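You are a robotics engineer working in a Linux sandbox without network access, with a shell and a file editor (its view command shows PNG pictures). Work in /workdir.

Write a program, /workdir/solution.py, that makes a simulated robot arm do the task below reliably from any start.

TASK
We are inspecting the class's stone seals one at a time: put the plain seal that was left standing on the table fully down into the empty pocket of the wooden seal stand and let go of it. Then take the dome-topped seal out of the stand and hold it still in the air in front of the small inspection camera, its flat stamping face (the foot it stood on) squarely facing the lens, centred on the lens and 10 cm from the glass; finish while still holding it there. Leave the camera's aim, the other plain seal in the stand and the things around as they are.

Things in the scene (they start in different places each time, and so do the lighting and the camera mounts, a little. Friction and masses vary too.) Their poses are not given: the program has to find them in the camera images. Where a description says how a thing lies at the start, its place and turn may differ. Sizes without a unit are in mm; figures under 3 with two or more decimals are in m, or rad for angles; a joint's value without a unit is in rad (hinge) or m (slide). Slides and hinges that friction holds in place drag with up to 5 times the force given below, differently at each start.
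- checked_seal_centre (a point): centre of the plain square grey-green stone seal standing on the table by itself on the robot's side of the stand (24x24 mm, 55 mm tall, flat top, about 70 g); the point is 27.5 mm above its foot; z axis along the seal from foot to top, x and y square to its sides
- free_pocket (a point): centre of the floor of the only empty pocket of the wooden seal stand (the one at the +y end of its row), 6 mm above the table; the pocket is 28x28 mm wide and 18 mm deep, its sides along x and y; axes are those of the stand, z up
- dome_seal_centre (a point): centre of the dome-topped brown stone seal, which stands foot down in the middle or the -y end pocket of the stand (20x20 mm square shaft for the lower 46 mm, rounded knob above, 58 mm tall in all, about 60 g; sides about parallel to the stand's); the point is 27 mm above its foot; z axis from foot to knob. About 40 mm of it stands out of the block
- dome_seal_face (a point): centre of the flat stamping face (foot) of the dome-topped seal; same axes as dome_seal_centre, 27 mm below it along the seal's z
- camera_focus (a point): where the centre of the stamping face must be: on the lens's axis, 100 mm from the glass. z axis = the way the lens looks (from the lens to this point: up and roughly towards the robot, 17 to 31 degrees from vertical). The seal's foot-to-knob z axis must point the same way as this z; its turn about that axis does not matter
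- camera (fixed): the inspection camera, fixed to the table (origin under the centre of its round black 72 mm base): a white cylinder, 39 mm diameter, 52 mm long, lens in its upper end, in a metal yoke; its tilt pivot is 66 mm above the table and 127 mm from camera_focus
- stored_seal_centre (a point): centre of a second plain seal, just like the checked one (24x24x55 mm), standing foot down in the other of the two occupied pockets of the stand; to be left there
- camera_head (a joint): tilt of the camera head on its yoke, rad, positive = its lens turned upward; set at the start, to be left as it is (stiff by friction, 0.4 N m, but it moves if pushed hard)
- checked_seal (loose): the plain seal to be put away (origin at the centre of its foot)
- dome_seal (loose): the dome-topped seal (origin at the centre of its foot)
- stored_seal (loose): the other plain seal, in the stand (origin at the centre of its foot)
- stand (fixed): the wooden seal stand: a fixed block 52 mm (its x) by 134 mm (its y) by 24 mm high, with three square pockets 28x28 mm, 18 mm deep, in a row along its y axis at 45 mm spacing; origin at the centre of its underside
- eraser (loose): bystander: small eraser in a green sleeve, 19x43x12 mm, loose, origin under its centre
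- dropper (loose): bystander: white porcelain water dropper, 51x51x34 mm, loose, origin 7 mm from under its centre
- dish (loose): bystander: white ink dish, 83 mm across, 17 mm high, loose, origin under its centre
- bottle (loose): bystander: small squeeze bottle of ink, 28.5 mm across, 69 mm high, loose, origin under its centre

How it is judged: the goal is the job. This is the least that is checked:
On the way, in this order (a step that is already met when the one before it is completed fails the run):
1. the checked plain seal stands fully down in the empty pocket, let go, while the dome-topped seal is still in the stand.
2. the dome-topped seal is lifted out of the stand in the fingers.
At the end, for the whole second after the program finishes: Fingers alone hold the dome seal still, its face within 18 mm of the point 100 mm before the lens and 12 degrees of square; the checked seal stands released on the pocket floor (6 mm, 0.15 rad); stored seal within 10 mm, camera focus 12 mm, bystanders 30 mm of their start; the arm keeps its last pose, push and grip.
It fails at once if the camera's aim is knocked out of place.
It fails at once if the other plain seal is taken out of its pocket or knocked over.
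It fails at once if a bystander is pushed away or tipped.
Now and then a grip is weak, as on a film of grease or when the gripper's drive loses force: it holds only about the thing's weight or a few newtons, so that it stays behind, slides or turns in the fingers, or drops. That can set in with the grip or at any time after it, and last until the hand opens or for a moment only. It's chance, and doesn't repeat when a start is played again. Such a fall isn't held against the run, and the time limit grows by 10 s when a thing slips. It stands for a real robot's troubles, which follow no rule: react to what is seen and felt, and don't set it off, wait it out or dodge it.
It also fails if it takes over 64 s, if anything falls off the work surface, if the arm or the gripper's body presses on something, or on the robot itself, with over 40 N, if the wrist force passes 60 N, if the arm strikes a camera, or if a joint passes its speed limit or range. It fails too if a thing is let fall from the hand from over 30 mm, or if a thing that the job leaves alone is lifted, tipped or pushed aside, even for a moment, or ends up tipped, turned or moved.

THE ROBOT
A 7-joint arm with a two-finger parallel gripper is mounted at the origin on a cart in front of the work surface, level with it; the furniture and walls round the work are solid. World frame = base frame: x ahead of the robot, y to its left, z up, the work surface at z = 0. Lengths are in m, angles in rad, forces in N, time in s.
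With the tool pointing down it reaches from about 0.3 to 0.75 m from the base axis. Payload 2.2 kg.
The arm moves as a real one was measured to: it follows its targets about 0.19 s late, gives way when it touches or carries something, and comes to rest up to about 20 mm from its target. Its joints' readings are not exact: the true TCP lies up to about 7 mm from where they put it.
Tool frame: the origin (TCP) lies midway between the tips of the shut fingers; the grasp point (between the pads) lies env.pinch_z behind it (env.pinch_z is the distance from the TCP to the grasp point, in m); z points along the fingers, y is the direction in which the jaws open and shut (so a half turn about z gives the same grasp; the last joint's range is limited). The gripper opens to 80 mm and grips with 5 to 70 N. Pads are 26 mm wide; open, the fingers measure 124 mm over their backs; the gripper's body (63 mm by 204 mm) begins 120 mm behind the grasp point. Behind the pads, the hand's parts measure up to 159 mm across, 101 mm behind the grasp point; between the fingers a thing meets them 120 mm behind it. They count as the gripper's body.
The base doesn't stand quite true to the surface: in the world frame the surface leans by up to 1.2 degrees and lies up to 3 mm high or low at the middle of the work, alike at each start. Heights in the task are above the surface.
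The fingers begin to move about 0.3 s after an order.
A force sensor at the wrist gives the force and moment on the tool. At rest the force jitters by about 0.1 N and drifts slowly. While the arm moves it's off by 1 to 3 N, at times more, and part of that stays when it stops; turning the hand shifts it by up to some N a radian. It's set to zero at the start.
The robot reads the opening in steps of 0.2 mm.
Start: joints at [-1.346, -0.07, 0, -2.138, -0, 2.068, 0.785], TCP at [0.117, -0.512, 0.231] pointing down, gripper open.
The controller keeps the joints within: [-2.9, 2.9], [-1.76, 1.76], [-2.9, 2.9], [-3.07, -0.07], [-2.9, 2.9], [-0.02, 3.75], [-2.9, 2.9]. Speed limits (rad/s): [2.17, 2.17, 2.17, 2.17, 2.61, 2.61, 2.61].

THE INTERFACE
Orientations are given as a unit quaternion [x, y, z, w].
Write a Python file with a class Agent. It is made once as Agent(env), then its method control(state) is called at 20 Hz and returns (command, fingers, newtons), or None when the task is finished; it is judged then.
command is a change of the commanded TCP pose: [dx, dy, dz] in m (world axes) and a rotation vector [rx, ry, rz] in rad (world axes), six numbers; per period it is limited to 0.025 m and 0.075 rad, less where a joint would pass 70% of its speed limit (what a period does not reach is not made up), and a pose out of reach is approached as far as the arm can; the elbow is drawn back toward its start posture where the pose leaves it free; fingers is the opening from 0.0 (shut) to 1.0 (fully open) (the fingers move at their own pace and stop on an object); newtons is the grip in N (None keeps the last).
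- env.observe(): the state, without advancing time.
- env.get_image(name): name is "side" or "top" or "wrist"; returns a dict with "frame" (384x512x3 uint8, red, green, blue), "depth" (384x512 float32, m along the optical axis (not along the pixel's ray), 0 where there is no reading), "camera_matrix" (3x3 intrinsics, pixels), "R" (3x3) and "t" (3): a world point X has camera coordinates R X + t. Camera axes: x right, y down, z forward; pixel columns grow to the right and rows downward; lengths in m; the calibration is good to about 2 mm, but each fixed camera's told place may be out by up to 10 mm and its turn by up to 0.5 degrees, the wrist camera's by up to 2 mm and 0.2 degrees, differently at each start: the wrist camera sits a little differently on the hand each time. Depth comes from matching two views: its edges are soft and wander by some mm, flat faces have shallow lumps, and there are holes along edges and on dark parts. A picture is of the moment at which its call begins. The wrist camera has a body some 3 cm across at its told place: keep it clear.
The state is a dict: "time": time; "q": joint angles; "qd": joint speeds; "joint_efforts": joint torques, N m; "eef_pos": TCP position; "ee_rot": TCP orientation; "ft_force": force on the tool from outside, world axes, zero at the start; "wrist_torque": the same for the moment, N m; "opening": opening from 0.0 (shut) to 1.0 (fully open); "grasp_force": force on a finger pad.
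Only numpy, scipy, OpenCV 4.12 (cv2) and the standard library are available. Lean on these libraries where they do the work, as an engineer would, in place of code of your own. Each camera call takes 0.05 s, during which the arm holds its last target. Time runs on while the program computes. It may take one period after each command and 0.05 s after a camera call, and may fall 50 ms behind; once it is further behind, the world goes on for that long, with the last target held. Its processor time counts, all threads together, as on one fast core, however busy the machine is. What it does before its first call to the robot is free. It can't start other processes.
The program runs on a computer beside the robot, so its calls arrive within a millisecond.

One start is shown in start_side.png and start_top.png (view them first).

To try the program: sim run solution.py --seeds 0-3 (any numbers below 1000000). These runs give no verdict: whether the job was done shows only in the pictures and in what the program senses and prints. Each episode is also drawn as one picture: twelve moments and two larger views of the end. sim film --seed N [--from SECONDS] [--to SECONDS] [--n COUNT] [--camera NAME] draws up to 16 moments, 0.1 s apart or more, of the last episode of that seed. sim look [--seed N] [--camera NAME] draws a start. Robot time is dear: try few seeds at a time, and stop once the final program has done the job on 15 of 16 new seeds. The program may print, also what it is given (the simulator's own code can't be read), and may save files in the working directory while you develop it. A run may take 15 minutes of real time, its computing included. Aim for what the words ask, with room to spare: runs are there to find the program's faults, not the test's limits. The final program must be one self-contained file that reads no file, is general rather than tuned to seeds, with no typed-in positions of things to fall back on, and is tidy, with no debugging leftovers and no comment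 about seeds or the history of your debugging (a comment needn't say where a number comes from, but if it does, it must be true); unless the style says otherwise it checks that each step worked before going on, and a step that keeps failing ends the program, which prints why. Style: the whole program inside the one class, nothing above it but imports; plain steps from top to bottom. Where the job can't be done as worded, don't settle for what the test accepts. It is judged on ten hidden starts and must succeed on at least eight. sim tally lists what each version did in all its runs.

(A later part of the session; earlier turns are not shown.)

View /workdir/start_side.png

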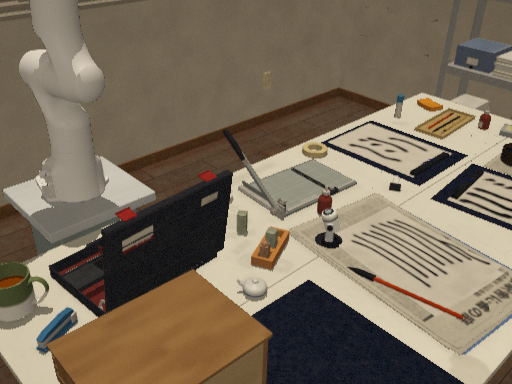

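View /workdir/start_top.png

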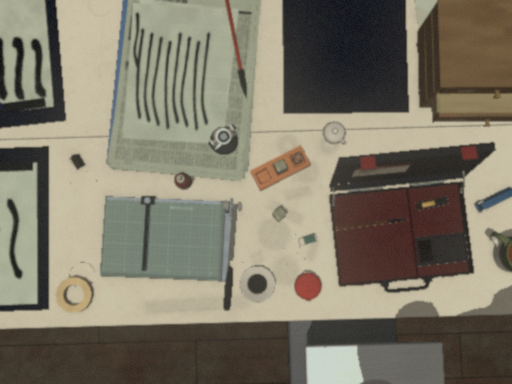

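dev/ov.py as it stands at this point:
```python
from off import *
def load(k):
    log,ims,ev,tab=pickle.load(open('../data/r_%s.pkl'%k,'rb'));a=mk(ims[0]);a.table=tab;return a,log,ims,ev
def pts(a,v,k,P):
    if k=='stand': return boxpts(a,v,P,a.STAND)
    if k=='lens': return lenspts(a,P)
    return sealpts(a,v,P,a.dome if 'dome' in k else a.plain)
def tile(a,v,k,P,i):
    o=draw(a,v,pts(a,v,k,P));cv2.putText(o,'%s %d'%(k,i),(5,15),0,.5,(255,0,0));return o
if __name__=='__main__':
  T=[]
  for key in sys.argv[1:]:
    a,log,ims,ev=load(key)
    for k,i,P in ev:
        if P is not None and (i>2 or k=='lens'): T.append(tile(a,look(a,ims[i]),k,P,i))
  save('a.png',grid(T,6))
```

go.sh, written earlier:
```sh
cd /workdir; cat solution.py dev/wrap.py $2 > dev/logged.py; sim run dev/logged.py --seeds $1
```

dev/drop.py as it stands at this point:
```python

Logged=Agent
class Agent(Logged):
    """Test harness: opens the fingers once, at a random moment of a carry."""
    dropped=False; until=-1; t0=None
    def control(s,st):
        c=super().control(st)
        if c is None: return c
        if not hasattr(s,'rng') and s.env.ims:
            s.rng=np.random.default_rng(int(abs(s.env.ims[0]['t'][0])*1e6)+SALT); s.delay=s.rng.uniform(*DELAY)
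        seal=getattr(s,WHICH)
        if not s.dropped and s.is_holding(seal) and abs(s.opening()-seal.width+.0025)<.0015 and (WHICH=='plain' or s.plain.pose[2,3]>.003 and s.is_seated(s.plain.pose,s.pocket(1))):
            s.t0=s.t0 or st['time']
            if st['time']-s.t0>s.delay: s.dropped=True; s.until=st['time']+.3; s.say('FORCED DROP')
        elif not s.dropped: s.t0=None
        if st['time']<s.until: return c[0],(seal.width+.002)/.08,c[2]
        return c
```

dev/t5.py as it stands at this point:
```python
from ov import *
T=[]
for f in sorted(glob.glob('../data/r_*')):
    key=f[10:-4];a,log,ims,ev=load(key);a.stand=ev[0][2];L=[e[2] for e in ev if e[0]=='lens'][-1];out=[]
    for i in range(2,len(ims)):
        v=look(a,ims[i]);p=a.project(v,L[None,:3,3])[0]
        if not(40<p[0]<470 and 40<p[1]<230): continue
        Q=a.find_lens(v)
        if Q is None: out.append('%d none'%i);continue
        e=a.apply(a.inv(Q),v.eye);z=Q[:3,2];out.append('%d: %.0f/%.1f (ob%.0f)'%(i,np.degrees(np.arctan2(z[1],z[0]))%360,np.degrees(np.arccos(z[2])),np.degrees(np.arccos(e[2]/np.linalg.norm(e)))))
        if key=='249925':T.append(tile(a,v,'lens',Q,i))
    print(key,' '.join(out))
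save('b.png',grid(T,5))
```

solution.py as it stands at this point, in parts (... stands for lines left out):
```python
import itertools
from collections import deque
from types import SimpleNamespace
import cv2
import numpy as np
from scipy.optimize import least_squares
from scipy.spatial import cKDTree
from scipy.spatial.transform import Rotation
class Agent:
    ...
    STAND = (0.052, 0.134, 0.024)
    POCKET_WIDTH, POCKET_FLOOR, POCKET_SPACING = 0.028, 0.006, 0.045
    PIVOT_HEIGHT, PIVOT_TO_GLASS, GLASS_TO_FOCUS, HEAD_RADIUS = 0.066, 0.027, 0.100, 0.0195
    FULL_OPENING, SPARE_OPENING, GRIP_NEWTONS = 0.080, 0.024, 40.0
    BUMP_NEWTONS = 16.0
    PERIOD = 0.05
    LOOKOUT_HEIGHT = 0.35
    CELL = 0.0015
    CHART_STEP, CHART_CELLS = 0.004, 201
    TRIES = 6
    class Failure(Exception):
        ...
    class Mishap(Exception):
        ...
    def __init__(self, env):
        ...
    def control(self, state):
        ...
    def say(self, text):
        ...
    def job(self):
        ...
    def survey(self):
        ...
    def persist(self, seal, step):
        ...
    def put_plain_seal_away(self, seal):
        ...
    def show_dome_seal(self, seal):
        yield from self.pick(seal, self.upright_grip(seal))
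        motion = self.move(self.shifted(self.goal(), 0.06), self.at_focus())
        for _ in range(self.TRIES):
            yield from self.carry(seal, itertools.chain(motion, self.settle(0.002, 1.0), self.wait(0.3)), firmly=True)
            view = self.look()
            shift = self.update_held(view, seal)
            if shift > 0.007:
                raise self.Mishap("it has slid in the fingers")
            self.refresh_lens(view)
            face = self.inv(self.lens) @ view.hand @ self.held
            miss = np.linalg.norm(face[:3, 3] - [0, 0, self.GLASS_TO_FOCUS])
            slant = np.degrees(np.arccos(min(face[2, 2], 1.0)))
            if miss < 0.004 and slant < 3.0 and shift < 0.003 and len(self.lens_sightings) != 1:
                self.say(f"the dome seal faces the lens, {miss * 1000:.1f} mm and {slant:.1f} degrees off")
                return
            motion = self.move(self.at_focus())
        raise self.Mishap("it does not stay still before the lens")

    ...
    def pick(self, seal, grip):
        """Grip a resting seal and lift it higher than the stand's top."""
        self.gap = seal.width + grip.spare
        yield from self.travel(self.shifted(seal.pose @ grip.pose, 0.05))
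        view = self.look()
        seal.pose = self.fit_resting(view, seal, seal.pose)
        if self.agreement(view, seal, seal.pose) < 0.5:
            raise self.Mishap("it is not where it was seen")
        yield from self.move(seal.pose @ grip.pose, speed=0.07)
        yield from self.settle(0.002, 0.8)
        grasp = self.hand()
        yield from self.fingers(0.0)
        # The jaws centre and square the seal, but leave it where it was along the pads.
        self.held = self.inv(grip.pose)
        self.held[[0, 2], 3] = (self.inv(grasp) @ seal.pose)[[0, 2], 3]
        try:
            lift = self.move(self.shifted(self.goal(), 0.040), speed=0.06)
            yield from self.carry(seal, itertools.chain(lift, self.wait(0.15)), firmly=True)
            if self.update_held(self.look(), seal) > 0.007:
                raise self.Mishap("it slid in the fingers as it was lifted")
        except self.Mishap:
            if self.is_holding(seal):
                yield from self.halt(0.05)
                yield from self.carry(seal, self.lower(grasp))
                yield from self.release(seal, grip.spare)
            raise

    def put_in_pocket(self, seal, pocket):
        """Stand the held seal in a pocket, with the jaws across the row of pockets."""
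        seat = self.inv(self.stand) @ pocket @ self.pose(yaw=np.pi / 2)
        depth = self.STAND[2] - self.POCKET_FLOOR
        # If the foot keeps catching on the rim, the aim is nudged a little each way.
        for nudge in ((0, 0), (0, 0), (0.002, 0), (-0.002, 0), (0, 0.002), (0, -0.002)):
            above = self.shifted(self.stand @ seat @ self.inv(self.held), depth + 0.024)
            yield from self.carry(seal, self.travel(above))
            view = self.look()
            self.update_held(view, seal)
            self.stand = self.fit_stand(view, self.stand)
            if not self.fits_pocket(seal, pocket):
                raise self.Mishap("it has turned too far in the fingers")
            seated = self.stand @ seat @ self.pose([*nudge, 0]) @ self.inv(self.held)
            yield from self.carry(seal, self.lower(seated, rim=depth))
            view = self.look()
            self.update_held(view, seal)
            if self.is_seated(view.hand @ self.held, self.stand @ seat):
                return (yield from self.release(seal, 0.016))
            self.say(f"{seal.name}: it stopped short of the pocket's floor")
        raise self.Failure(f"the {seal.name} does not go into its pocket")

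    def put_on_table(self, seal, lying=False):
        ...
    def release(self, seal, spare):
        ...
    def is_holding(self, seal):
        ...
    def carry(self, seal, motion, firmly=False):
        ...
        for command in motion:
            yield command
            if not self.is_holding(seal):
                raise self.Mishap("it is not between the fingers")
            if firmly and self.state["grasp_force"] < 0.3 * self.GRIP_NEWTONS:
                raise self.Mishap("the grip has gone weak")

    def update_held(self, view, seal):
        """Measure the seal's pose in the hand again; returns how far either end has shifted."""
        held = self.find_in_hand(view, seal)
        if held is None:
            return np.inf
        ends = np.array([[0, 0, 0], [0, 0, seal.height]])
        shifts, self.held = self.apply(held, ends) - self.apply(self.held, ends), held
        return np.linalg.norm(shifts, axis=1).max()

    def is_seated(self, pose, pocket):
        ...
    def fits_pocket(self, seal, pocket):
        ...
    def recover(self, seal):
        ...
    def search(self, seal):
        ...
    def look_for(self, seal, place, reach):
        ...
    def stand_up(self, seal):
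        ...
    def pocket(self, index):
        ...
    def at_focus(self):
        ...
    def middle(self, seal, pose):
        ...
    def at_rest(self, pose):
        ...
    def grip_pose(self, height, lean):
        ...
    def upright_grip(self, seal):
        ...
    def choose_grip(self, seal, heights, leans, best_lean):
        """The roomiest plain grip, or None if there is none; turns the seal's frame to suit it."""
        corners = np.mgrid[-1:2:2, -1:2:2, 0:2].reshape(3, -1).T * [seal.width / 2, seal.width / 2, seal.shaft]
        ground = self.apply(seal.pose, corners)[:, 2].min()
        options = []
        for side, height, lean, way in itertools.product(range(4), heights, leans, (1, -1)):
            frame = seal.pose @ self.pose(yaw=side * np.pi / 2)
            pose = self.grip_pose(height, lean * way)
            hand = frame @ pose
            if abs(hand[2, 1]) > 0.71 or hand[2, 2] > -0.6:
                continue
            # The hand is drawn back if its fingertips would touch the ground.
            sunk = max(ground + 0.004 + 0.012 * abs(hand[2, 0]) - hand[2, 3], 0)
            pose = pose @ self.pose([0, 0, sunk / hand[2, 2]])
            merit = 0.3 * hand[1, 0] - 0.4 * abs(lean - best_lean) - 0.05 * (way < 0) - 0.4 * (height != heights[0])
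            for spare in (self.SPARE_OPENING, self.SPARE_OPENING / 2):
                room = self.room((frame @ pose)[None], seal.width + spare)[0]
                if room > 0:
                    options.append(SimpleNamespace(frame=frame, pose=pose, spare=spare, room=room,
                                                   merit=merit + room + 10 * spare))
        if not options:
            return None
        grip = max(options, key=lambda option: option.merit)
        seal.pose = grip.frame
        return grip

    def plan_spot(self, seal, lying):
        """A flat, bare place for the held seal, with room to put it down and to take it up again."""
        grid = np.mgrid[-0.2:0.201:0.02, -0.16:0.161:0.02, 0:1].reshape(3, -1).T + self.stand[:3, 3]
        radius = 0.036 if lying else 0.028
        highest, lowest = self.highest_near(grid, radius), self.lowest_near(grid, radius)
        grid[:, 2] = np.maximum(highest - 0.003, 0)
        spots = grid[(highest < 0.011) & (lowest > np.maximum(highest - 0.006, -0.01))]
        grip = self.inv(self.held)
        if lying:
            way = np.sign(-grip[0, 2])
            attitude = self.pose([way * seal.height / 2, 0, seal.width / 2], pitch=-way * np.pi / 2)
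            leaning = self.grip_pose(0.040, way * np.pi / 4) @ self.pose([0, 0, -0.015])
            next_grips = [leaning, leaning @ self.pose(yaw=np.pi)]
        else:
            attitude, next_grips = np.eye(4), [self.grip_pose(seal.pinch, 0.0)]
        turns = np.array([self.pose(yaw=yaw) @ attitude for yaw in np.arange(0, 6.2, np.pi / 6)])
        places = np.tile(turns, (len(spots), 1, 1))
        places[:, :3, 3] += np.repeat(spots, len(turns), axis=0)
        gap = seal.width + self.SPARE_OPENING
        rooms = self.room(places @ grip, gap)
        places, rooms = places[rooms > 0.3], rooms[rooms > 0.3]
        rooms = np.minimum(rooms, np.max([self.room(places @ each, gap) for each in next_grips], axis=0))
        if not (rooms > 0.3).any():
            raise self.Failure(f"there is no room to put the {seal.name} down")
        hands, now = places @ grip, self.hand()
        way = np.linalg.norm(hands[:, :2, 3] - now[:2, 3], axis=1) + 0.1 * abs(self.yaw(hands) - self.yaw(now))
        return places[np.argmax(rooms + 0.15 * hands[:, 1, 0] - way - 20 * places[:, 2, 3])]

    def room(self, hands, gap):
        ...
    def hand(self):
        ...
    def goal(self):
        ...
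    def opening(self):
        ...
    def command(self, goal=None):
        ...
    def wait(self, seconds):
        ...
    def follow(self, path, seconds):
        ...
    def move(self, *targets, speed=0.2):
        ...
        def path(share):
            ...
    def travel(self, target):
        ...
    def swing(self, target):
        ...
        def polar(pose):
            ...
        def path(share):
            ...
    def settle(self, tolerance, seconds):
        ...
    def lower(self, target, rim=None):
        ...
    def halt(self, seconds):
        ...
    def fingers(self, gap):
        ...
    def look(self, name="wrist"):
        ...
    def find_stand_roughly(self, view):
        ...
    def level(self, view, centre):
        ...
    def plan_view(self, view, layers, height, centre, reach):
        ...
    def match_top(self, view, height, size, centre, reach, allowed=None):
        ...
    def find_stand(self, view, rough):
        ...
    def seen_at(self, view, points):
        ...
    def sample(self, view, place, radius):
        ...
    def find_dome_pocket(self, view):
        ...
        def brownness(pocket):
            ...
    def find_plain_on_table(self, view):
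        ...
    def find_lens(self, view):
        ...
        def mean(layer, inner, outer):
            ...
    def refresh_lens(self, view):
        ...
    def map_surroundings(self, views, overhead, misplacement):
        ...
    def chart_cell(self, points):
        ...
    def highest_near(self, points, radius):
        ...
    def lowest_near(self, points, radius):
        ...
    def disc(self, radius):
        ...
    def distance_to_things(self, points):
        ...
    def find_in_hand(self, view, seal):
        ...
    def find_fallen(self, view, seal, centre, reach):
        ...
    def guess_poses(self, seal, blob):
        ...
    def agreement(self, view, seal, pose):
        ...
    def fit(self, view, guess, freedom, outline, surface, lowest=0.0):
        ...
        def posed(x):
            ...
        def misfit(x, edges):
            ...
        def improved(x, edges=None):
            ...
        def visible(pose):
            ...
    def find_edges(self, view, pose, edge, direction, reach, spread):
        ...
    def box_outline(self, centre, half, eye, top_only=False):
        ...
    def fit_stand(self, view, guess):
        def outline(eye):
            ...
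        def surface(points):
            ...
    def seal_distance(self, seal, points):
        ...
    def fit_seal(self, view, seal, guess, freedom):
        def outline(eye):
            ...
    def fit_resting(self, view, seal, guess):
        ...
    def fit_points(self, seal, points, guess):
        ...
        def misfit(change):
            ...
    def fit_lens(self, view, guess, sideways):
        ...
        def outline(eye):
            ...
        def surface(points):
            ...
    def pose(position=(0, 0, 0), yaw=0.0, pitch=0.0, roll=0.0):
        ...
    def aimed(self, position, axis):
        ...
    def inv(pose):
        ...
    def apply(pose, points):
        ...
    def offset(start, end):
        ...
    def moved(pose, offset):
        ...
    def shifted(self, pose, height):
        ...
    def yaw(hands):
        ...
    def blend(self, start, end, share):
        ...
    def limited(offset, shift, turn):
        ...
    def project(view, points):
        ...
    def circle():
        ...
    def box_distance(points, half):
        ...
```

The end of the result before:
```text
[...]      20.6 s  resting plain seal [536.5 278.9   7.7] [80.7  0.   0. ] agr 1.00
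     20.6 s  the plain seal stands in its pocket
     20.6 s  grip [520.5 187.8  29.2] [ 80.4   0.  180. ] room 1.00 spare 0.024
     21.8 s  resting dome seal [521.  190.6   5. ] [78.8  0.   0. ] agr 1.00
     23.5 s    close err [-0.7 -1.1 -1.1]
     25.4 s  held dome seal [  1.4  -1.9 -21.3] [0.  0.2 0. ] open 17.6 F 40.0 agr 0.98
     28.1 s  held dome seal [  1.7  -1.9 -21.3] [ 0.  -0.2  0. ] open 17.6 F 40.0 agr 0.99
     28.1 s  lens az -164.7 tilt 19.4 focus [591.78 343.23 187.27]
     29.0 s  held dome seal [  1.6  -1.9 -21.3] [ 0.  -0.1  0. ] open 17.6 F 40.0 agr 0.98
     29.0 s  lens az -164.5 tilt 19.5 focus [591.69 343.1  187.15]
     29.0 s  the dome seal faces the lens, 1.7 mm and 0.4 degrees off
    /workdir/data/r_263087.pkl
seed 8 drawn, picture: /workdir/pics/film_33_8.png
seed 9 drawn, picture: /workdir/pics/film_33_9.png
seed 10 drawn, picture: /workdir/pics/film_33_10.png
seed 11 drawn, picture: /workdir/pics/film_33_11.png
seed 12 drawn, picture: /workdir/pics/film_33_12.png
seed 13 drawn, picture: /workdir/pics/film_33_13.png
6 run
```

```bash
cd /workdir/dev; cat > t7.py <<'E'
from ov import *
T=[]
for key in sys.argv[1:]:
    a,log,ims,ev=load(key)
    for k,i,P in [e for e in ev if e[0]=='held plain seal'][:2]: T.append(tile(a,look(a,ims[i]),k,P,i))
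save('a.png',grid(T,4))
E
python3 t7.py 263087 240891 227575 255867
```

View /workdir/pics/a.png

View /workdir/pics/film_33_12.png

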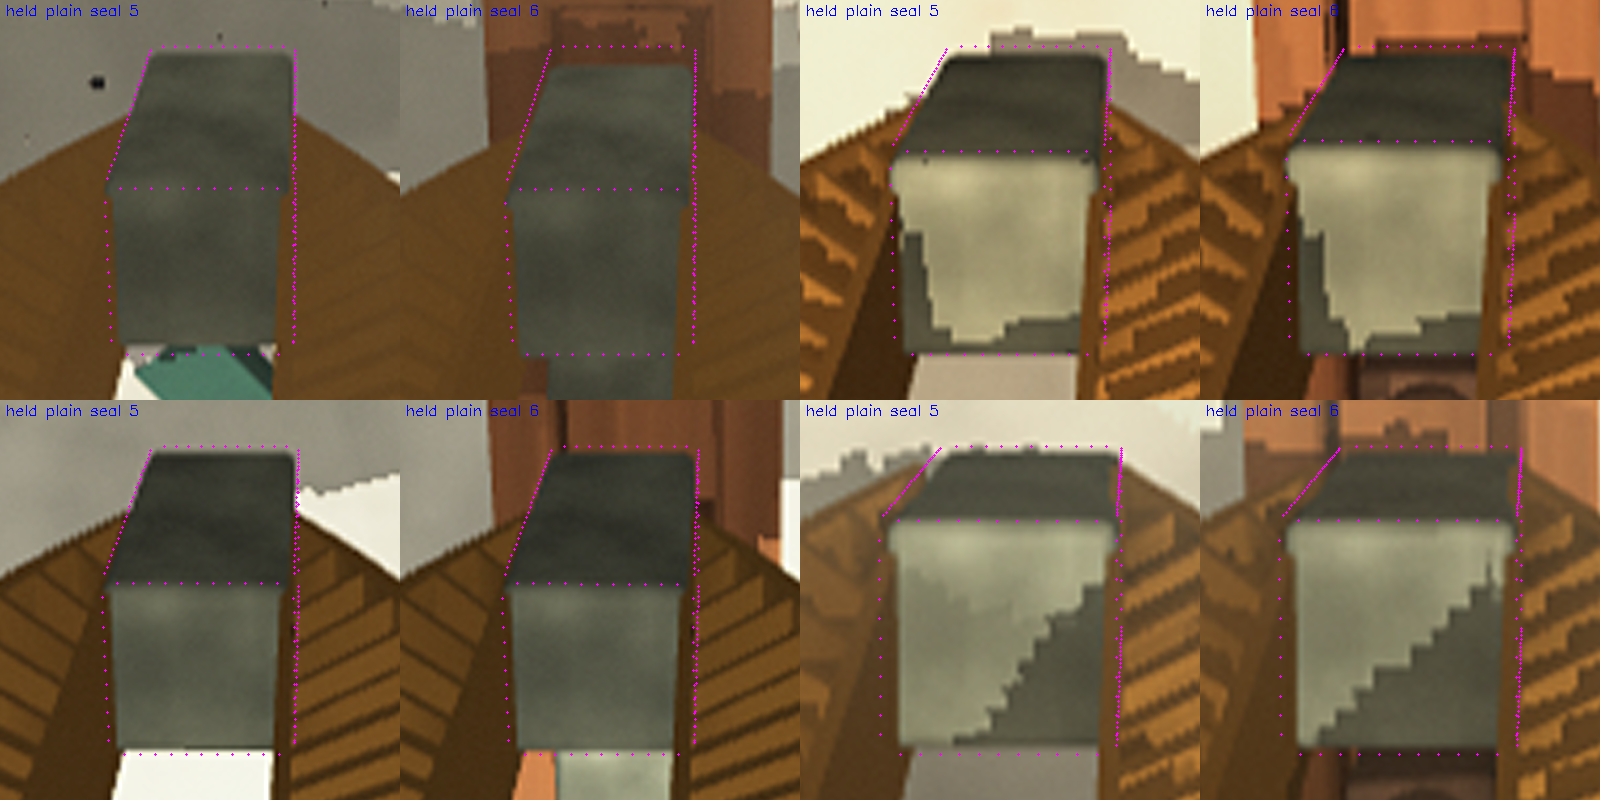

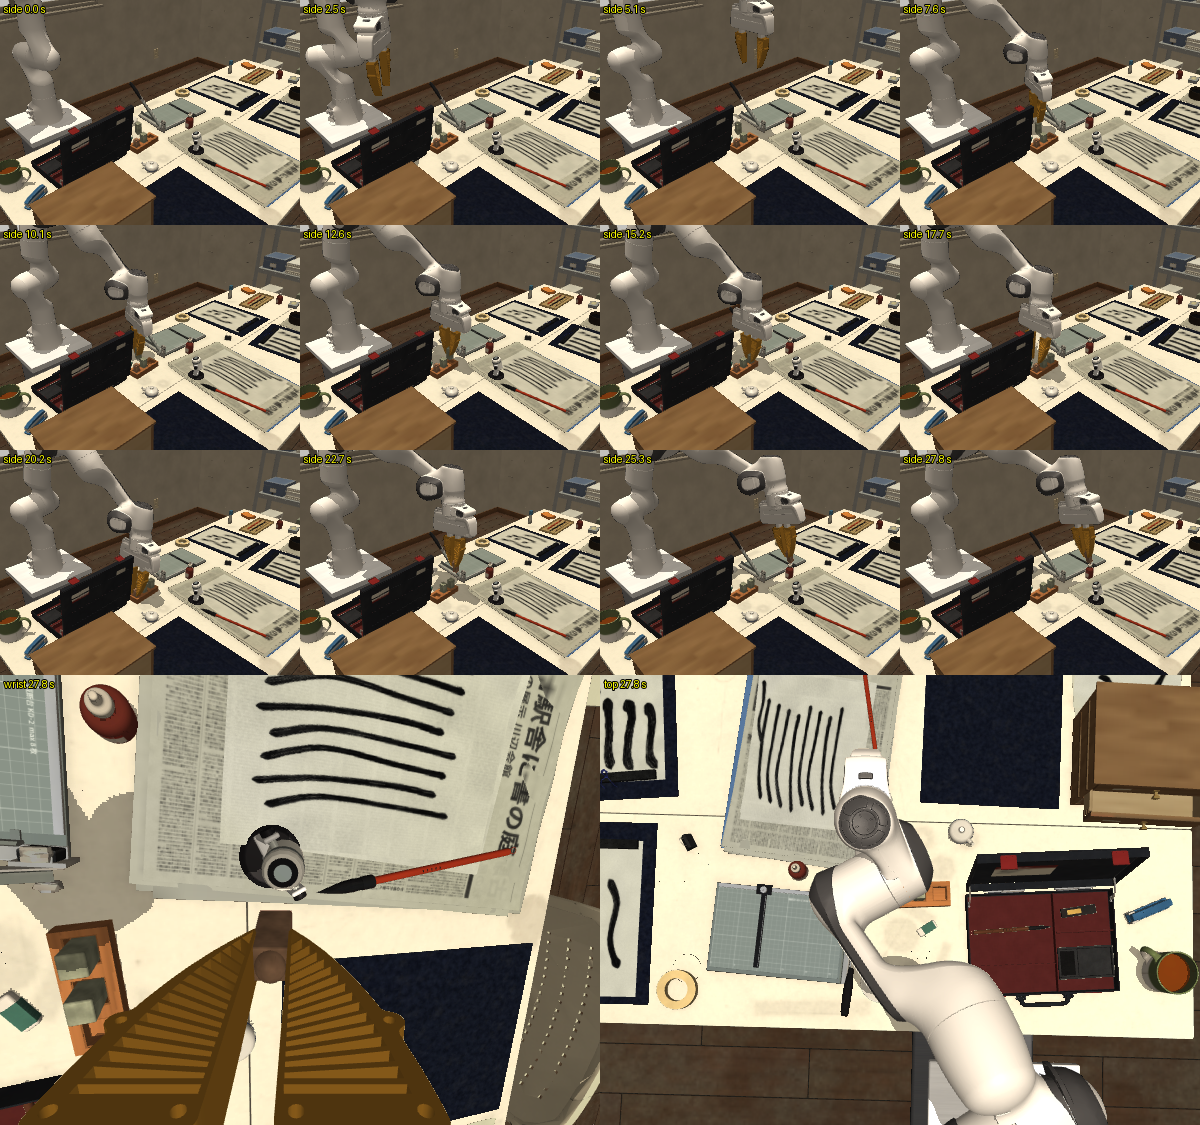

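```bash
cd /workdir; python3 - <<'E'
s=open('solution.py').read()
def rep(a,b):
    global s
    assert a in s,a
    s=s.replace(a,b)
rep('''    def update_held(self, view, seal):
        """Measure the seal's pose in the hand again; returns how far either end has shifted."""''','''    def update_held(self, view, seal, trust=0.5):
        """Measure the seal's pose in the hand again; returns how far either end has shifted.

        A small shift is mostly noise, so only the share `trust` of it is taken over.
        """''')
rep('''        shifts, self.held = self.apply(held, ends) - self.apply(self.held, ends), held
        return np.linalg.norm(shifts, axis=1).max()
''','''        shift = np.linalg.norm(self.apply(held, ends) - self.apply(self.held, ends), axis=1).max()
        self.held = self.moved(self.held, self.offset(self.held, held) * (trust if shift < 0.003 else 1.0))
        return shift
''')
rep("if self.update_held(self.look(), seal) > 0.007:","if self.update_held(self.look(), seal, trust=1.0) > 0.007:")
rep('''            self.update_held(view, seal)
            if self.is_seated(view.hand''','''            self.update_held(view, seal, trust=0.0)
            if self.is_seated(view.hand''')
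open('solution.py','w').write(s)
E
cd dev
sed "s/if st\['time'\]<s.until: return c\[0\],(seal.width+.002)\/.08,c\[2\]/if s.until>0 and c[1]>0: s.until=-1\n        if s.until>0: return c[0],c[1],6.0/" drop.py > d_weak.py; echo "WHICH='dome';DELAY=(2.0,3.5);SALT=0" >> d_weak.py
(cat drop.py; echo "WHICH='dome';DELAY=(0.8,3.5);SALT=1") > d_dome.py; (cat drop.py; echo "WHICH='plain';DELAY=(1.6,3.6);SALT=1") > d_plain.py
F='grep -v -e "close err" -e " stand \[" -e "drawn" -e "printed" -e " lens az"'
bash go.sh 14 dev/d_weak.py | eval $F; bash go.sh 15-17 dev/d_dome.py | eval $F;  bash go.sh 18-20 dev/d_plain.py | eval $F
```

```text
seed 14: ran (39.36 s, 0.36 s of it while the program computed)
  peaks (forces smoothed over 0.04 s; joint_speed as a share of its limit): {'wrist_N': 4.7, 'joint_speed': 0.4}
      4.1 s  resting plain seal [369.7 205.6   0.2] [70.3  0.   0. ] agr 1.00
      5.4 s  grip [369.7 205.6  24.3] [ 70.3   0.  180. ] room 1.00 spare 0.024
      7.6 s  resting plain seal [369.6 209.    1.2] [76.4  0.   0. ] agr 1.00
     10.9 s  held plain seal [  0.6  -1.7 -22.7] [ 0.   0.1 -0. ] open 21.7 F 40.0 agr 0.99
     12.5 s  held plain seal [  0.7  -1.7 -22.9] [-0.  -0.2 -0. ] open 21.7 F 40.0 agr 1.00
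     15.3 s    lower [-3.6 -1.8 29. ] [-2.2 -1.  21.9] [ 0.2  0.4 17.6] [1.  0.8 9. ] end [2.3 1.3 0.7] F [-0.4 -0.7  3.7]
     15.3 s  held plain seal [  2.3  -1.7 -22.8] [ 0.  -1.5 -0. ] open 21.7 F 40.0 agr 0.97
     16.9 s  resting plain seal [501.2 261.    8.4] [84.6  0.   0. ] agr 1.00
     16.9 s  the plain seal stands in its pocket
     16.9 s  grip [492.1 210.9  29. ] [ 86.9   0.  180. ] room 0.78 spare 0.024
     18.0 s  resting dome seal [496.2 216.1   6. ] [84.6  0.   0. ] agr 1.00
     21.8 s  held dome seal [  1.6  -1.8 -22.4] [ 0.  -0.3  0. ] open 17.6 F 40.0 agr 0.99
     23.9 s  FORCED DROP
     23.9 s  dome seal: the grip has gone weak
     24.2 s  held dome seal [  1.3  -1.1 -22. ] [0.  0.1 0. ] open 19.2 F 6.0 agr 1.00
     26.0 s  held dome seal [  1.6  -1.  -22.3] [ 0.  -0.2  0. ] open 19.2 F 6.0 agr 1.00
     28.7 s    lower [-3.9 -1.8 29.7] [-1.   0.1 21.9] [ 0.3  0.7 17.7] [1.1 0.4 9.1] end [2.4 0.9 4. ] F [-0.6 -0.5  3.2]
     28.7 s  held dome seal [  2.1  -0.9 -25.5] [-0.  -0.9  0. ] open 19.2 F 6.0 agr 1.00
     30.3 s  resting dome seal [496.  212.8   5.9] [88.1  0.   0. ] agr 1.00
     30.3 s  grip [496.  212.8  29. ] [  88.1    0.  -180. ] room 1.00 spare 0.024
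     31.2 s  resting dome seal [496.7 212.8   6.2] [85.5  0.   0. ] agr 1.00
     34.3 s  held dome seal [  0.9  -1.7 -22.2] [-0.  -0.3  0. ] open 16.8 F 40.0 agr 0.97
     36.9 s  held dome seal [  0.8  -1.6 -21.9] [-0. -0.  0.] open 16.8 F 40.0 agr 0.95
     37.9 s  held dome seal [  0.7  -1.5 -21.9] [0. 0. 0.] open 16.8 F 40.0 agr 0.96
     37.9 s  the dome seal faces the lens, 1.1 mm and 0.4 degrees off
    /workdir/data/r_259993.pkl
1 run
seed 15: ran (45.16 s, 0.46 s of it while the program computed)
  peaks (forces smoothed over 0.04 s; joint_speed as a share of its limit): {'wrist_N': 3.59, 'joint_speed': 0.46}
      4.1 s  resting plain seal [424.3 163.9  -0.3] [93.8  0.   0. ] agr 0.98
      5.4 s  grip [424.5 161.6  24. ] [ 93.8   6.9 180. ] room 1.00 spare 0.024
      8.0 s  resting plain seal [426.3 168.6   0. ] [92.7  0.   0. ] agr 1.00
     11.5 s  held plain seal [  5.7   0.3 -23.9] [-0. -6.  0.] open 21.7 F 40.0 agr 0.96
     13.3 s  held plain seal [  6.1   0.4 -24.1] [-0.  -6.3  0. ] open 21.7 F 40.0 agr 0.99
     16.6 s    lower [-2.1  0.3 29.3] [-1.7 -0.3 21.9] [ 0.2  0.2 17.4] [1.2 0.6 9.4] end [2.6 1.1 0.9] F [-1.   0.6  3.4]
     16.6 s  held plain seal [  5.3   0.4 -23.9] [ 0.  -5.4  0. ] open 21.7 F 40.0 agr 0.98
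     18.2 s  resting plain seal [610.1 215.4   7.4] [78.3  0.   0. ] agr 1.00
     18.2 s  the plain seal stands in its pocket
     18.2 s  grip [597.2 164.7  28.4] [ 81.4   0.  180. ] room 1.00 spare 0.024
     19.4 s  resting dome seal [598.  170.2   4.5] [76.7  0.   0. ] agr 1.00
     23.1 s    lower [0.2 0.2 0.1] [0.2 0.2 0.1] [0.2 0.2 0.1] [0.2 0.2 0. ] end [-0.1  0.1 -4.9] F [0.1 0.4 0.3]
     24.7 s  resting dome seal [596.4 170.7   4.6] [74.4  0.   0. ] agr 1.00
     24.7 s  dome seal: the grip has gone weak
     24.7 s  resting dome seal [596.7 170.9   4.6] [74.2  0.   0. ] agr 1.00
     24.7 s  grip [596.7 170.9  27.7] [ 74.2   0.  180. ] room 0.95 spare 0.024
     25.3 s  resting dome seal [597.  171.1   4.7] [73.1  0.   0. ] agr 1.00
     28.5 s  held dome seal [  1.    0.1 -22.6] [-0.   0.1  0. ] open 16.6 F 40.0 agr 0.91
     28.6 s  FORCED DROP
     28.9 s  dome seal: the grip has gone weak
     29.2 s  held dome seal None open 19.8 F 0.0 agr 0.91
     29.3 s  dome seal: it is not between the fingers
     30.3 s  resting dome seal [599.  170.    4.8] [72.3  0.   0. ] agr 1.00
     30.3 s  grip [599.  170.   27.9] [ 72.3   0.  180. ] room 1.00 spare 0.024
     31.4 s  resting dome seal [598.8 170.5   4.9] [73.5  0.   0. ] agr 1.00
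     34.6 s    lower [0.7 0.2 0.1] [0.7 0.2 0.1] [0.7 0.2 0.1] [0.7 0.2 0.1] end [-0.8 -0.2 -5.8] F [ 0.2 -0.4 -0. ]
     36.1 s  resting dome seal [596.6 170.9   4.5] [71.  0.  0.] agr 1.00
     36.1 s  dome seal: the grip has gone weak
     36.2 s  resting dome seal [596.4 171.1   4.5] [71.8  0.   0. ] agr 1.00
     36.2 s  grip [596.4 171.1  27.6] [ 71.8   0.  180. ] room 0.92 spare 0.024
     36.7 s  resting dome seal [597.1 171.2   5.1] [70.3  0.   0. ] agr 1.00
     39.8 s  held dome seal [  1.    0.1 -22.6] [-0.   0.2  0. ] open 16.6 F 40.0 agr 0.89
     42.5 s  held dome seal [  0.9   0.4 -22.9] [ 0.  -0.1  0. ] open 16.6 F 40.0 agr 0.93
     43.7 s  held dome seal [  0.9   0.4 -22.9] [-0.  0.  0.] open 16.6 F 40.0 agr 0.91
     43.7 s  the dome seal faces the lens, 2.1 mm and 0.2 degrees off
    /workdir/data/r_254427.pkl
seed 16: ran (38.49 s, 0.49 s of it while the program computed)
  peaks (forces smoothed over 0.04 s; joint_speed as a share of its limit): {'wrist_N': 6.42, 'joint_speed': 0.41}
      4.1 s  resting plain seal [442.8 217.4   1. ] [-2.  0.  0.] agr 0.88
      5.5 s  grip [442.8 217.4  25.1] [ 88.   0. 180.] room 1.00 spare 0.024
      7.7 s  resting plain seal [444.6 221.3   3.4] [88.2  0.   0. ] agr 1.00
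     10.9 s  held plain seal [  2.   -1.2 -22. ] [ 0.  -0.1  0. ] open 21.7 F 40.0 agr 1.00
     12.6 s  held plain seal [  2.1  -1.2 -22. ] [0.  0.1 0. ] open 21.7 F 40.0 agr 1.00
     15.7 s    lower [-2.9 -0.6 28.4] [-4.8 -1.1 21.6] [-0.6  0.1 17.7] [0.7 0.2 8.9] end [2.1 0.6 0.8] F [-0.1 -0.2  3.2]
     15.7 s  held plain seal [  3.1  -1.  -22. ] [-0. -1.  0.] open 21.7 F 40.0 agr 1.00
     17.3 s  resting plain seal [595.6 218.8  10. ] [77.7  0.   0. ] agr 1.00
     17.3 s  the plain seal stands in its pocket
     17.3 s  grip [577.  124.6  29.5] [ 77.9   6.9 180. ] room 0.65 spare 0.024
     18.7 s  resting dome seal [577.3 130.6   7.9] [75.2  0.   0. ] agr 1.00
     21.9 s    lower [0.1 0.6 0.1] [0.1 0.6 0.1] [0.1 0.6 0.1] [0.1 0.6 0.1] end [-0.4  0.5 -4.9] F [-0.2  0.1 -0.1]
     23.5 s  resting dome seal [577.5 129.3   8.1] [71.8  0.   0. ] agr 1.00
     23.5 s  dome seal: the grip has gone weak
     23.6 s  resting dome seal [577.6 129.8   7.6] [72.2  0.   0. ] agr 1.00
     23.6 s  grip [576.2 125.5  31.3] [ 72.2  13.8 180. ] room 0.87 spare 0.024
     24.6 s  resting dome seal [577.4 130.2   8.5] [74.7  0.   0. ] agr 1.00
     27.6 s  FORCED DROP
     27.6 s  held dome seal [  8.1  -1.3 -21. ] [  0. -13.  -0.] open 16.8 F 40.0 agr 0.96
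     27.9 s  dome seal: the grip has gone weak
     28.2 s  held dome seal [ 18.3  -2.3 -52.3] [  0.  -24.9  -0. ] open 22.0 F 0.0 agr 0.64
     28.4 s  dome seal: it is not between the fingers
     29.4 s  resting dome seal [579.5 128.6   8.5] [75.6  0.   0. ] agr 1.00
     29.4 s  grip [578.4 124.2  32.2] [ 75.6  13.8 180. ] room 0.90 spare 0.024
     30.2 s  resting dome seal [579.6 128.7   8.9] [74.3  0.   0. ] agr 1.00
     33.4 s  held dome seal [  9.2  -1.2 -21.3] [  0.  -13.3  -0. ] open 16.6 F 39.9 agr 0.96
     36.1 s  held dome seal [  9.5  -1.  -21.6] [  0.  -13.8  -0. ] open 16.6 F 39.9 agr 0.98
     37.0 s  held dome seal [  9.5  -1.  -21.6] [  0.  -13.8  -0. ] open 16.6 F 39.9 agr 0.97
     37.0 s  the dome seal faces the lens, 1.7 mm and 0.6 degrees off
    /workdir/data/r_239983.pkl
seed 17: ran (41.72 s, 0.47 s of it while the program computed)
  peaks (forces smoothed over 0.04 s; joint_speed as a share of its limit): {'wrist_N': 10.06, 'joint_speed': 0.7}
      4.1 s  resting plain seal [375.3 277.7  -0.6] [15.  0.  0.] agr 0.97
      5.4 s  grip [374.7 279.9  23.6] [105.   -6.9 180. ] room 1.00 spare 0.024
      7.6 s  resting plain seal [376.3 282.4   1. ] [102.9   0.    0. ] agr 1.00
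     10.9 s    lower [ 0.1  0.2 -0. ] [ 0.2  0.2 -0. ] [ 0.1  0.2 -0. ] [ 0.1  0.3 -0. ] end [-0.   0.1 -4.7] F [ 0.2 -0.1  0. ]
     12.5 s  resting plain seal [376.8 282.6   1. ] [101.9   0.    0. ] agr 1.00
     12.5 s  plain seal: the grip has gone weak
     12.5 s  resting plain seal [376.8 282.4   1. ] [101.7   0.    0. ] agr 1.00
     12.5 s  grip [375.9 286.8  25.6] [101.7 -13.8 180. ] room 1.00 spare 0.024
     13.2 s  resting plain seal [376.6 282.6   1. ] [101.7   0.    0. ] agr 1.00
     16.8 s  held plain seal [ -9.8  -0.1 -22.3] [-0.  12.3 -0. ] open 21.5 F 40.0 agr 1.00
     18.2 s  held plain seal [ -9.5   0.1 -22.5] [-0.  11.8 -0. ] open 21.5 F 40.0 agr 1.00
     20.9 s    lower [-3.1 -0.6 30. ] [-0.4  0.5 21.8] [ 0.5 -0.1 17.8] [0.5 0.5 9.5] end [1.9 0.7 0.5] F [-0.5  0.3  1.9]
     20.9 s  held plain seal [-11.5   0.1 -21.8] [-0.  14.5 -0. ] open 21.5 F 40.0 agr 1.00
     22.5 s  resting plain seal [534.2 255.5   7.1] [63.2  0.   0. ] agr 1.00
     22.5 s  the plain seal stands in its pocket
     22.5 s  grip [510.8 212.5  28.6] [ 63.6   0.  180. ] room 1.00 spare 0.024
     23.3 s  resting dome seal [510.4 215.9   5.1] [62.9  0.   0. ] agr 1.00
     26.7 s  held dome seal [  0.2  -1.3 -22.2] [0.  0.4 0. ] open 16.8 F 40.0 agr 0.90
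     26.8 s  FORCED DROP
     27.2 s  dome seal: the grip has gone weak
     27.5 s  held dome seal None open 19.8 F 0.0 agr 0.90
     27.6 s  dome seal: it is not between the fingers
     28.6 s  resting dome seal [506.4 219.8   4.2] [63.4  0.   0. ] agr 0.71
     30.4 s  resting dome seal [515.1 209.3  10.3] [ 65.3   9.9 -30.1] agr 0.99
     30.4 s  fallen dome seal [515.1 209.3  10.3] [ 65.3   9.9 -30.1] axis [-0.39  0.35  0.85] agr 0.99
     30.4 s  dome seal: found, 32 degrees from upright
     30.4 s  grip [507.7 221.5  29.7] [ 72.1  -2.  150.4] room 0.39 spare 0.024
     32.7 s  resting dome seal [514.5 210.5  10.7] [ 62.    8.  -30.6] agr 0.93
     36.5 s  held dome seal [ -7.5   0.9 -22.6] [-0.  10.8 -0. ] open 16.6 F 39.9 agr 0.99
     38.7 s  held dome seal [ -4.6  -1.2 -22.7] [-0.   6.1 -0. ] open 16.6 F 39.9 agr 0.86
     40.3 s  held dome seal [ -5.1  -1.2 -23.3] [-0.   7.8 -0. ] open 16.6 F 39.9 agr 0.88
     40.3 s  the dome seal faces the lens, 1.3 mm and 1.7 degrees off
    /workdir/data/r_257711.pkl
3 run
seed 18: ran (45.06 s, 0.41 s of it while the program computed)
  peaks (forces smoothed over 0.04 s; joint_speed as a share of its limit): {'wrist_N': 4.43, 'joint_speed': 0.43}
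      4.1 s  resting plain seal [388.4 241.4   0. ] [40.1  0.   0. ] agr 0.99
      5.4 s  grip [388.4 241.4  24.1] [130.1   0.  180. ] room 1.00 spare 0.024
      7.6 s  resting plain seal [390.4 247.6   0.3] [133.1   0.    0. ] agr 1.00
     11.1 s    lower [ 0.4 -0.5 -0.1] [ 0.4 -0.5 -0.1] [ 0.4 -0.5 -0.1] [ 0.5 -0.6 -0.1] end [ 0.7 -1.  -5.1] F [ 0.2  0.2 -0.2]
     12.6 s  resting plain seal [390.6 247.9   0.2] [133.6   0.    0. ] agr 1.00
     12.6 s  plain seal: the grip has gone weak
     12.7 s  resting plain seal [390.7 248.1   0.2] [132.8   0.    0. ] agr 1.00
     12.7 s  grip [390.7 248.1  24.3] [132.8   0.  180. ] room 1.00 spare 0.024
     13.2 s  resting plain seal [390.8 248.3   0.2] [132.3   0.    0. ] agr 1.00
     16.4 s  held plain seal [  1.9  -1.9 -22.8] [ 0.  -0.6  0. ] open 21.3 F 40.0 agr 0.97
     18.3 s  FORCED DROP
     18.9 s  held plain seal [  3.   -0.9 -43.8] [-0.  -0.1  0. ] open 26.0 F 0.0 agr 1.00
     20.7 s    lower [ 2.3 -3.6 18.6] [ 2.1 -3.3 18.6] [ 0.6  0.2 17.9] [-1.6 -0.6  9.9] end [-0.   0.4  0.6] F [-0.2  0.1  1.9]
     20.7 s  held plain seal [  3.5  -1.  -43.8] [ 0.  -0.1  0. ] open 17.2 F 39.9 agr 0.93
     22.3 s  resting plain seal [573.4 239.    7. ] [56.4  0.   0. ] agr 1.00
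     22.3 s  the plain seal stands in its pocket
     22.3 s  grip [547.2 200.8  28.5] [ 50.3   0.  180. ] room 1.00 spare 0.024
     23.5 s  resting dome seal [546.3 204.2   4.6] [53.4  0.   0. ] agr 1.00
     26.9 s  held dome seal [  0.6  -1.3 -21.6] [-0.   0.2 -0. ] open 16.8 F 40.0 agr 0.99
     28.8 s  dome seal: the grip has gone weak
     29.1 s  held dome seal [ -3.1  -2.  -25.4] [ 0.   4.1 -0. ] open 16.4 F 40.0 agr 0.88
     31.1 s  held dome seal [ -2.5  -2.1 -25.2] [-0.   3.2 -0. ] open 16.4 F 40.0 agr 0.87
     33.9 s    lower [ 0.3 -0.2 29.5] [ 1.1  0.6 21.6] [ 1.3  0.5 17.9] [0.1 0.2 9.5] end [ 0.8  0.6 -0.2] F [0.1 0.5 1.9]
     33.9 s  held dome seal [ -2.3  -2.2 -25.2] [ 0.   3.2 -0. ] open 16.4 F 40.0 agr 0.89
     35.5 s  resting dome seal [546.9 201.8   3.9] [49.8  0.   0. ] agr 1.00
     35.5 s  grip [546.9 201.8  27. ] [ 49.8   0.  180. ] room 0.97 spare 0.012
     36.2 s  resting dome seal [546.9 201.    4.6] [48.1  0.   0. ] agr 1.00
     39.1 s  held dome seal [ -1.3  -2.  -22.1] [0.  0.5 0. ] open 16.8 F 40.0 agr 0.92
     41.9 s  held dome seal [ -1.6  -1.9 -21.7] [ 0.   0.9 -0. ] open 16.8 F 40.0 agr 0.89
     43.6 s  held dome seal [ -1.5  -1.9 -21.9] [ 0.   0.8 -0. ] open 16.8 F 40.0 agr 0.91
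     43.6 s  the dome seal faces the lens, 3.3 mm and 0.8 degrees off
    /workdir/data/r_263282.pkl
seed 19: ran (29.82 s, 0.62 s of it while the program computed)
  peaks (forces smoothed over 0.04 s; joint_speed as a share of its limit): {'wrist_N': 3.61, 'joint_speed': 0.41}
      4.1 s  resting plain seal [410.3 259.3   0.3] [80.2  0.   0. ] agr 0.97
      5.5 s  grip [410.7 261.5  24.6] [ 80.2  -6.9 180. ] room 1.00 spare 0.024
      7.7 s  resting plain seal [411.  262.1   0.6] [79.4  0.   0. ] agr 1.00
     11.2 s  held plain seal [ -3.6  -0.2 -22.9] [0.  6.9 0. ] open 21.7 F 40.0 agr 1.00
     12.6 s  held plain seal [ -3.5  -0.2 -22.8] [0.  6.7 0. ] open 21.7 F 40.0 agr 0.99
     13.0 s  FORCED DROP
     14.2 s    lower [-4.  -0.9 29. ] end [-1.7 -0.1 25.4] F [-0.7  0.5  1.7]
     14.2 s  held plain seal [ -3.7  -0.  -29.9] [0.  6.8 0. ] open 21.7 F 39.9 agr 1.00
     14.2 s  plain seal: it stopped short of the pocket's floor
     15.2 s  held plain seal [ -3.8   0.1 -29.9] [0.  6.8 0. ] open 21.7 F 39.9 agr 0.99
     18.0 s    lower [ 0.  -0.  29.9] [ 1.6 -0.3 21.7] [ 0.9 -0.2 17.8] [-0.1 -0.3  9.4] end [0.7 0.4 0.6] F [ 0.1 -1.1  2. ]
     18.0 s  held plain seal [ -1.7  -0.3 -30.2] [0.  4.8 0. ] open 21.7 F 39.9 agr 0.97
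     19.6 s  resting plain seal [508.6 261.1   7. ] [85.5  0.   0. ] agr 1.00
     19.6 s  the plain seal stands in its pocket
     19.6 s  grip [504.1 213.9  28.7] [ 88.8   0.  180. ] room 1.00 spare 0.024
     20.5 s  resting dome seal [505.9 216.8   4.9] [85.9  0.   0. ] agr 1.00
     23.8 s  held dome seal [  0.4  -0.2 -21.8] [-0.   0.5 -0. ] open 17.7 F 40.0 agr 0.97
     26.6 s  held dome seal [  0.2  -0.1 -21.2] [-0.  -0.1 -0. ] open 17.7 F 40.0 agr 0.99
     28.4 s  held dome seal [ -0.1  -0.2 -21.6] [-0.  1.  0.] open 17.7 F 40.0 agr 0.95
     28.4 s  the dome seal faces the lens, 1.6 mm and 0.6 degrees off
    /workdir/data/r_253836.pkl
seed 20: stopped at 74.00 s: out of time (74.0 s, 0.43 s of it while the program computed)
  peaks (forces smoothed over 0.04 s; joint_speed as a share of its limit): {'wrist_N': 5.48, 'joint_speed': 0.71}
      4.1 s  resting plain seal [364.3 238.4  -0.3] [56.3  0.   0. ] agr 0.98
      5.4 s  grip [362.4 239.6  24. ] [146.3  -6.9 180. ] room 1.00 spare 0.024
      7.5 s  resting plain seal [367.5 243.9   2.2] [141.8   0.    0. ] agr 1.00
     11.1 s  held plain seal [ -4.1  -1.1 -22.4] [-0.   6.4 -0. ] open 21.9 F 40.0 agr 0.99
     13.4 s  FORCED DROP
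     13.5 s  held plain seal [ -3.9  -1.1 -22.5] [-0.   5.7 -0. ] open 21.9 F 40.0 agr 1.00
     14.1 s  plain seal: it is not between the fingers
     15.2 s  resting plain seal [367.1 243.3   2.5] [141.9   0.    0. ] agr 0.39
     16.8 s  resting plain seal [519.6 310.5  14.9] [-112.1   90.     0. ] agr 1.00
     16.8 s  fallen plain seal [519.6 310.5  14.9] [-112.1   90.     0. ] axis [-0.38 -0.93  0.  ] agr 1.00
     16.8 s  plain seal: found, 90 degrees from upright
     16.8 s  grip None
     16.8 s  grip [506.8 279.1  12.9] [ 67.9 -30.  180. ] room 0.16 spare 0.024
     18.2 s  resting plain seal [497.3 258.8  14.6] [70. 90.  0.] agr 0.99
     22.1 s    lower [ 7.8 -3.2  6.7] [ 7.7 -3.2  8.1] [ 6.2 -3.5  6.8] [ 3.7 -3.8  4.1] end [ 1.6 -1.8  1.5] F [ 1.7 -1.5  5.6]
     23.7 s  resting plain seal [497.7 258.3  14.3] [70.4 90.   0. ] agr 0.97
     23.7 s  plain seal: the grip has gone weak
     23.8 s  resting plain seal [497.7 258.2  14.2] [70.4 90.   0. ] agr 0.95
     23.8 s  grip None
     23.8 s  grip [504.9 278.3   9.3] [ 70.4 -15.  180. ] room 0.08 spare 0.024
     24.8 s  resting plain seal [497.9 257.8  15. ] [70.4 90.   0. ] agr 0.99
     28.4 s  held plain seal [-14.5   0.2   9.6] [-180.    74.6 -180. ] open 20.6 F 40.0 agr 1.00
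     28.4 s  spot [650.2 232.8   9.6] [180.  -15.4 180. ] lying True
     31.4 s  held plain seal [-13.8   0.    9. ] [180.   75.6 180. ] open 20.6 F 40.0 agr 1.00
     33.3 s    lower [-1.1  1.1 27.4] [-1.8 -2.6 21.7] [-1.4 -2.5 17.7] [ 0.  -1.5  9.2] end [ 1.  -0.1  1.6] F [-0.8  0.3  4. ]
     34.9 s  resting plain seal [666.3 232.5  16. ] [-178.6   90.     0. ] agr 1.00
     34.9 s  grip [625.9 231.5  16.5] [  1.4 -45.  180. ] room 0.88 spare 0.024
     43.4 s  plain seal: the hand did not get where it was sent
     43.4 s  resting plain seal [660.9 234.9  13.3] [  1.3 -90.    0. ] agr 1.00
     43.4 s  grip [620.5 234.1  13.7] [  1.3 -45.  180. ] room 1.00 spare 0.024
     44.6 s  resting plain seal [660.9 235.2  13.1] [  1.6 -90.    0. ] agr 1.00
     48.4 s  held plain seal [ 29.2   2.1 -31.8] [ -0.  -44.6   0. ] open 18.3 F 39.7 agr 0.95
     48.4 s  spot [561.3 174.1  46.2] [ 90.   44.6 180. ] lying False
     53.9 s  held plain seal [ 30.1   1.7 -31. ] [  0.  -46.2  -0. ] open 18.3 F 39.7 agr 0.96
     55.8 s    lower [ 0.8 -0.3 29.1] [-2.5 -0.3 21.1] [-2.1 -0.9 17. ] [-2.5 -1.4  9.1] end [ 0.2 -0.8  5. ] F [-0.6  0.4  1.7]
     57.4 s  resting plain seal [557.6 171.4   6.5] [86.4  0.   0. ] agr 1.00
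     57.4 s  grip [557.6 171.4  30.6] [ 86.4   0.  180. ] room 1.00 spare 0.024
     59.3 s  resting plain seal [555.5 169.9   3.5] [84.8  0.   0. ] agr 1.00
     63.0 s  held plain seal [  0.6  -1.4 -23.3] [ 0.  -1.3  0. ] open 21.5 F 40.0 agr 1.00
     64.4 s  held plain seal [  1.   -1.5 -23.4] [ 0.  -1.8  0. ] open 21.5 F 40.0 agr 0.99
    /workdir/data/r_221149.pkl
     67.4 s    lower [-4.  -2.5 29.4] [-2.9 -1.9 21. ] [-1.4 -0.8 17.9] [-0.4 -0.2  9.7] end [0.8 0.4 0.7] F [-0.6 -0.1  1.9]
     67.4 s  held plain seal [  0.6  -1.5 -23.3] [-0.  -1.5  0. ] open 21.5 F 40.0 agr 0.99
     69.0 s  resting plain seal [492.8 235.1   9.4] [71.7  0.   0. ] agr 1.00
     69.0 s  the plain seal stands in its pocket
     69.0 s  grip [478.1 187.6  29.2] [ 69.8   6.9 180. ] room 0.89 spare 0.024
     70.2 s  resting dome seal [478.5 193.    7.3] [69.9  0.   0. ] agr 1.00
    /workdir/data/r_221149.pkl
     73.3 s  held dome seal [  5.3  -1.9 -21.2] [ 0.  -6.6 -0. ] open 16.8 F 40.0 agr 0.93
3 run
```

```bash
cd /workdir; python3 - <<'E'
s=open('solution.py').read()
def rep(a,b):
    global s
    assert a in s,a
    s=s.replace(a,b)
rep('''            merit = 0.3 * hand[1, 0] - 0.4 * abs(lean - best_lean) - 0.05 * (way < 0) - 0.4 * (height != heights[0])
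''','''            merit = 0.2 * hand[1, 0] - 0.15 * abs(self.yaw(hand) - self.yaw(self.hand()))
            merit -= 0.4 * abs(lean - best_lean) + 0.05 * (way < 0) + 0.4 * (height != heights[0])
''')
rep('''            leaning = self.grip_pose(0.040, way * np.pi / 4) @ self.pose([0, 0, -0.015])
            next_grips = [leaning, leaning @ self.pose(yaw=np.pi)]
''','''            next_grip = self.grip_pose(0.040, way * np.pi / 4) @ self.pose([0, 0, -0.015])
''')
rep("attitude, next_grips = np.eye(4), [self.grip_pose(seal.pinch, 0.0)]","attitude, next_grip = np.eye(4), self.grip_pose(seal.pinch, 0.0)")
rep("np.max([self.room(places @ each, gap) for each in next_grips], axis=0))","self.room(places @ next_grip, gap))")
rep('''        return places[np.argmax(rooms + 0.15 * hands[:, 1, 0] - way - 20 * places[:, 2, 3])]''','''        merit = rooms + 0.3 * hands[:, 1, 0] - way - 20 * places[:, 2, 3]
        return places[np.argmax(np.where(rooms > 0.3, merit, -np.inf))]''')
open('solution.py','w').write(s)
E
cd dev; cat > t8.py <<'E'
from ov import *
import cv2 as C
from types import SimpleNamespace as N
for f in sorted(glob.glob('../data/r_*')):
    key=f[10:-4];a,log,ims,ev=load(key)
    if ev[1][0]!='resting plain seal': continue
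    a.stand=ev[0][2];v=look(a,ims[2]);w=look(a,ims[3]);p=ev[1][2][:2,3]
    al=lambda pl:(pl-a.stand[:2,3])@a.stand[:2,0]<-.026
    c=a.stand[:3,3]-.1*a.stand[:3,0]
    s1=a.match_top(v,.055,(.024,.024),c,.2,al)[0];s2,P2=a.match_top(v,.055,(.024,.024),c,.2,lambda pl:al(pl)&(np.linalg.norm(pl-p,axis=2)>.03))
    ss=a.match_top(v,.024,a.STAND[:2],a.stand[:3,3],.04)[0]
    b=[a.sample(v,a.shifted(a.pocket(i),.052),.005)[1] for i in(0,-1)];b=[x[0]/x[1] for x in b]
    o=C.minMaxLoc;sc=[];C.minMaxLoc=lambda *x:(sc.append(o(*x)[1]),o(*x))[1];L=a.find_lens(w);C.minMaxLoc=o
    F=np.array([l[0]['ft_force'] for l in log[:110]])
    a.other=a.dome;a.dome.pose=a.find_dome_pocket(v);a.plain.pose=ev[1][2];a.table,t=np.eye(4),a.table;oh=look(a,ims[0]);r=a.find_stand_roughly(oh);a.table=t;a.map_surroundings([v,w],oh,a.stand[:3,3]-r)
    sp=[]
    for lying,ln in((0,0),(0,45),(0,-45),(1,90),(1,-90),(1,120),(1,-120)):
        a.held=a.inv(a.grip_pose(.043,np.radians(ln))@a.pose([0,0,-.012*(ln!=0)]))
        try:a.plan_spot(a.plain,lying);sp.append('y')
        except a.Failure: sp.append('N')
    print(key,'plain %.2f next %.2f'%(s1,s2),P2[:2,3],'px',a.project(v,ev[1][2][None,:3,3]+[0,0,.055])[0].round(),'stand %.2f'%ss,'rough',((a.stand[:3,3]-r)*1e3).round(),'brown',np.round(b,2),'lens %.2f'%sc[0],a.project(w,L[None,:3,3])[0].round(),'F %.1f'%np.linalg.norm(F,axis=1).max(),''.join(sp))
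E
python3 t8.py
```

```text
221149 plain 0.85 next 0.47 [0.48 0.33] px [208.  94.] stand 0.52 rough [ 4.  2. -0.] brown [1.31 1.01] lens 1.11 [365. 119.] F 4.1 yyyyyyy
227575 plain 0.75 next 0.21 [0.45 0.31] px [223. 104.] stand 0.52 rough [ -0. -15.  -0.] brown [0.99 1.33] lens 1.19 [373. 134.] F 5.5 yyyyyyy
235237 plain 0.82 next 0.38 [0.48 0.32] px [196. 122.] stand 0.53 rough [  0. -15.  -1.] brown [1.02 1.37] lens 1.24 [349. 156.] F 4.1 yyyyyyy
237828 plain 0.85 next 0.41 [0.49 0.32] px [216. 150.] stand 0.51 rough [16. -8. -1.] brown [1.36 1.02] lens 1.33 [368. 134.] F 5.7 yyyyyyy
239983 plain 0.84 next 0.50 [0.49 0.32] px [189.  90.] stand 0.52 rough [ 8. -2.  0.] brown [1.02 1.29] lens 0.74 [290. 113.] F 4.8 yyyyyyy
240891 plain 0.84 next 0.00 [0.17 0.24] px [221. 115.] stand 0.48 rough [ 2. -3. -0.] brown [1.43 1.06] lens 1.36 [392. 146.] F 5.6 yyyyyyy
253836 plain 0.79 next 0.37 [0.48 0.33] px [212. 108.] stand 0.52 rough [ -7. -20.  -0.] brown [1.37 1.01] lens 1.54 [319. 108.] F 4.6 yyyyyyy
254427 plain 0.81 next 0.47 [0.48 0.32] px [164. 135.] stand 0.54 rough [ -2. -16.  -1.] brown [1.29 1.01] lens 0.97 [276. 109.] F 4.2 yyyyyyy
255867 plain 0.71 next 0.42 [0.49 0.32] px [152.  93.] stand 0.51 rough [ -7. -10.  -1.] brown [1.29 1.01] lens 0.82 [325. 136.] F 4.6 yyyyyyy
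257711 plain 0.73 next 0.40 [0.48 0.33] px [197.  90.] stand 0.53 rough [ 12. -13.  -1.] brown [1.39 1.04] lens 1.42 [358. 160.] F 5.4 yyyyyyy
259993 plain 0.81 next 0.31 [0.45 0.31] px [202. 144.] stand 0.54 rough [  3. -19.  -0.] brown [1.26 1.04] lens 0.62 [344. 158.] F 4.1 yyyyyyy
263087 plain 0.74 next 0.31 [0.49 0.32] px [194. 153.] stand 0.49 rough [ -5. -13.   0.] brown [1.  1.3] lens 0.97 [309. 138.] F 6.6 yyyyyyy
263282 plain 0.88 next 0.38 [0.48 0.32] px [171. 108.] stand 0.54 rough [ -2. -18.  -1.] brown [1.38 1.03] lens 1.50 [317. 112.] F 4.6 yyyyyyy
```

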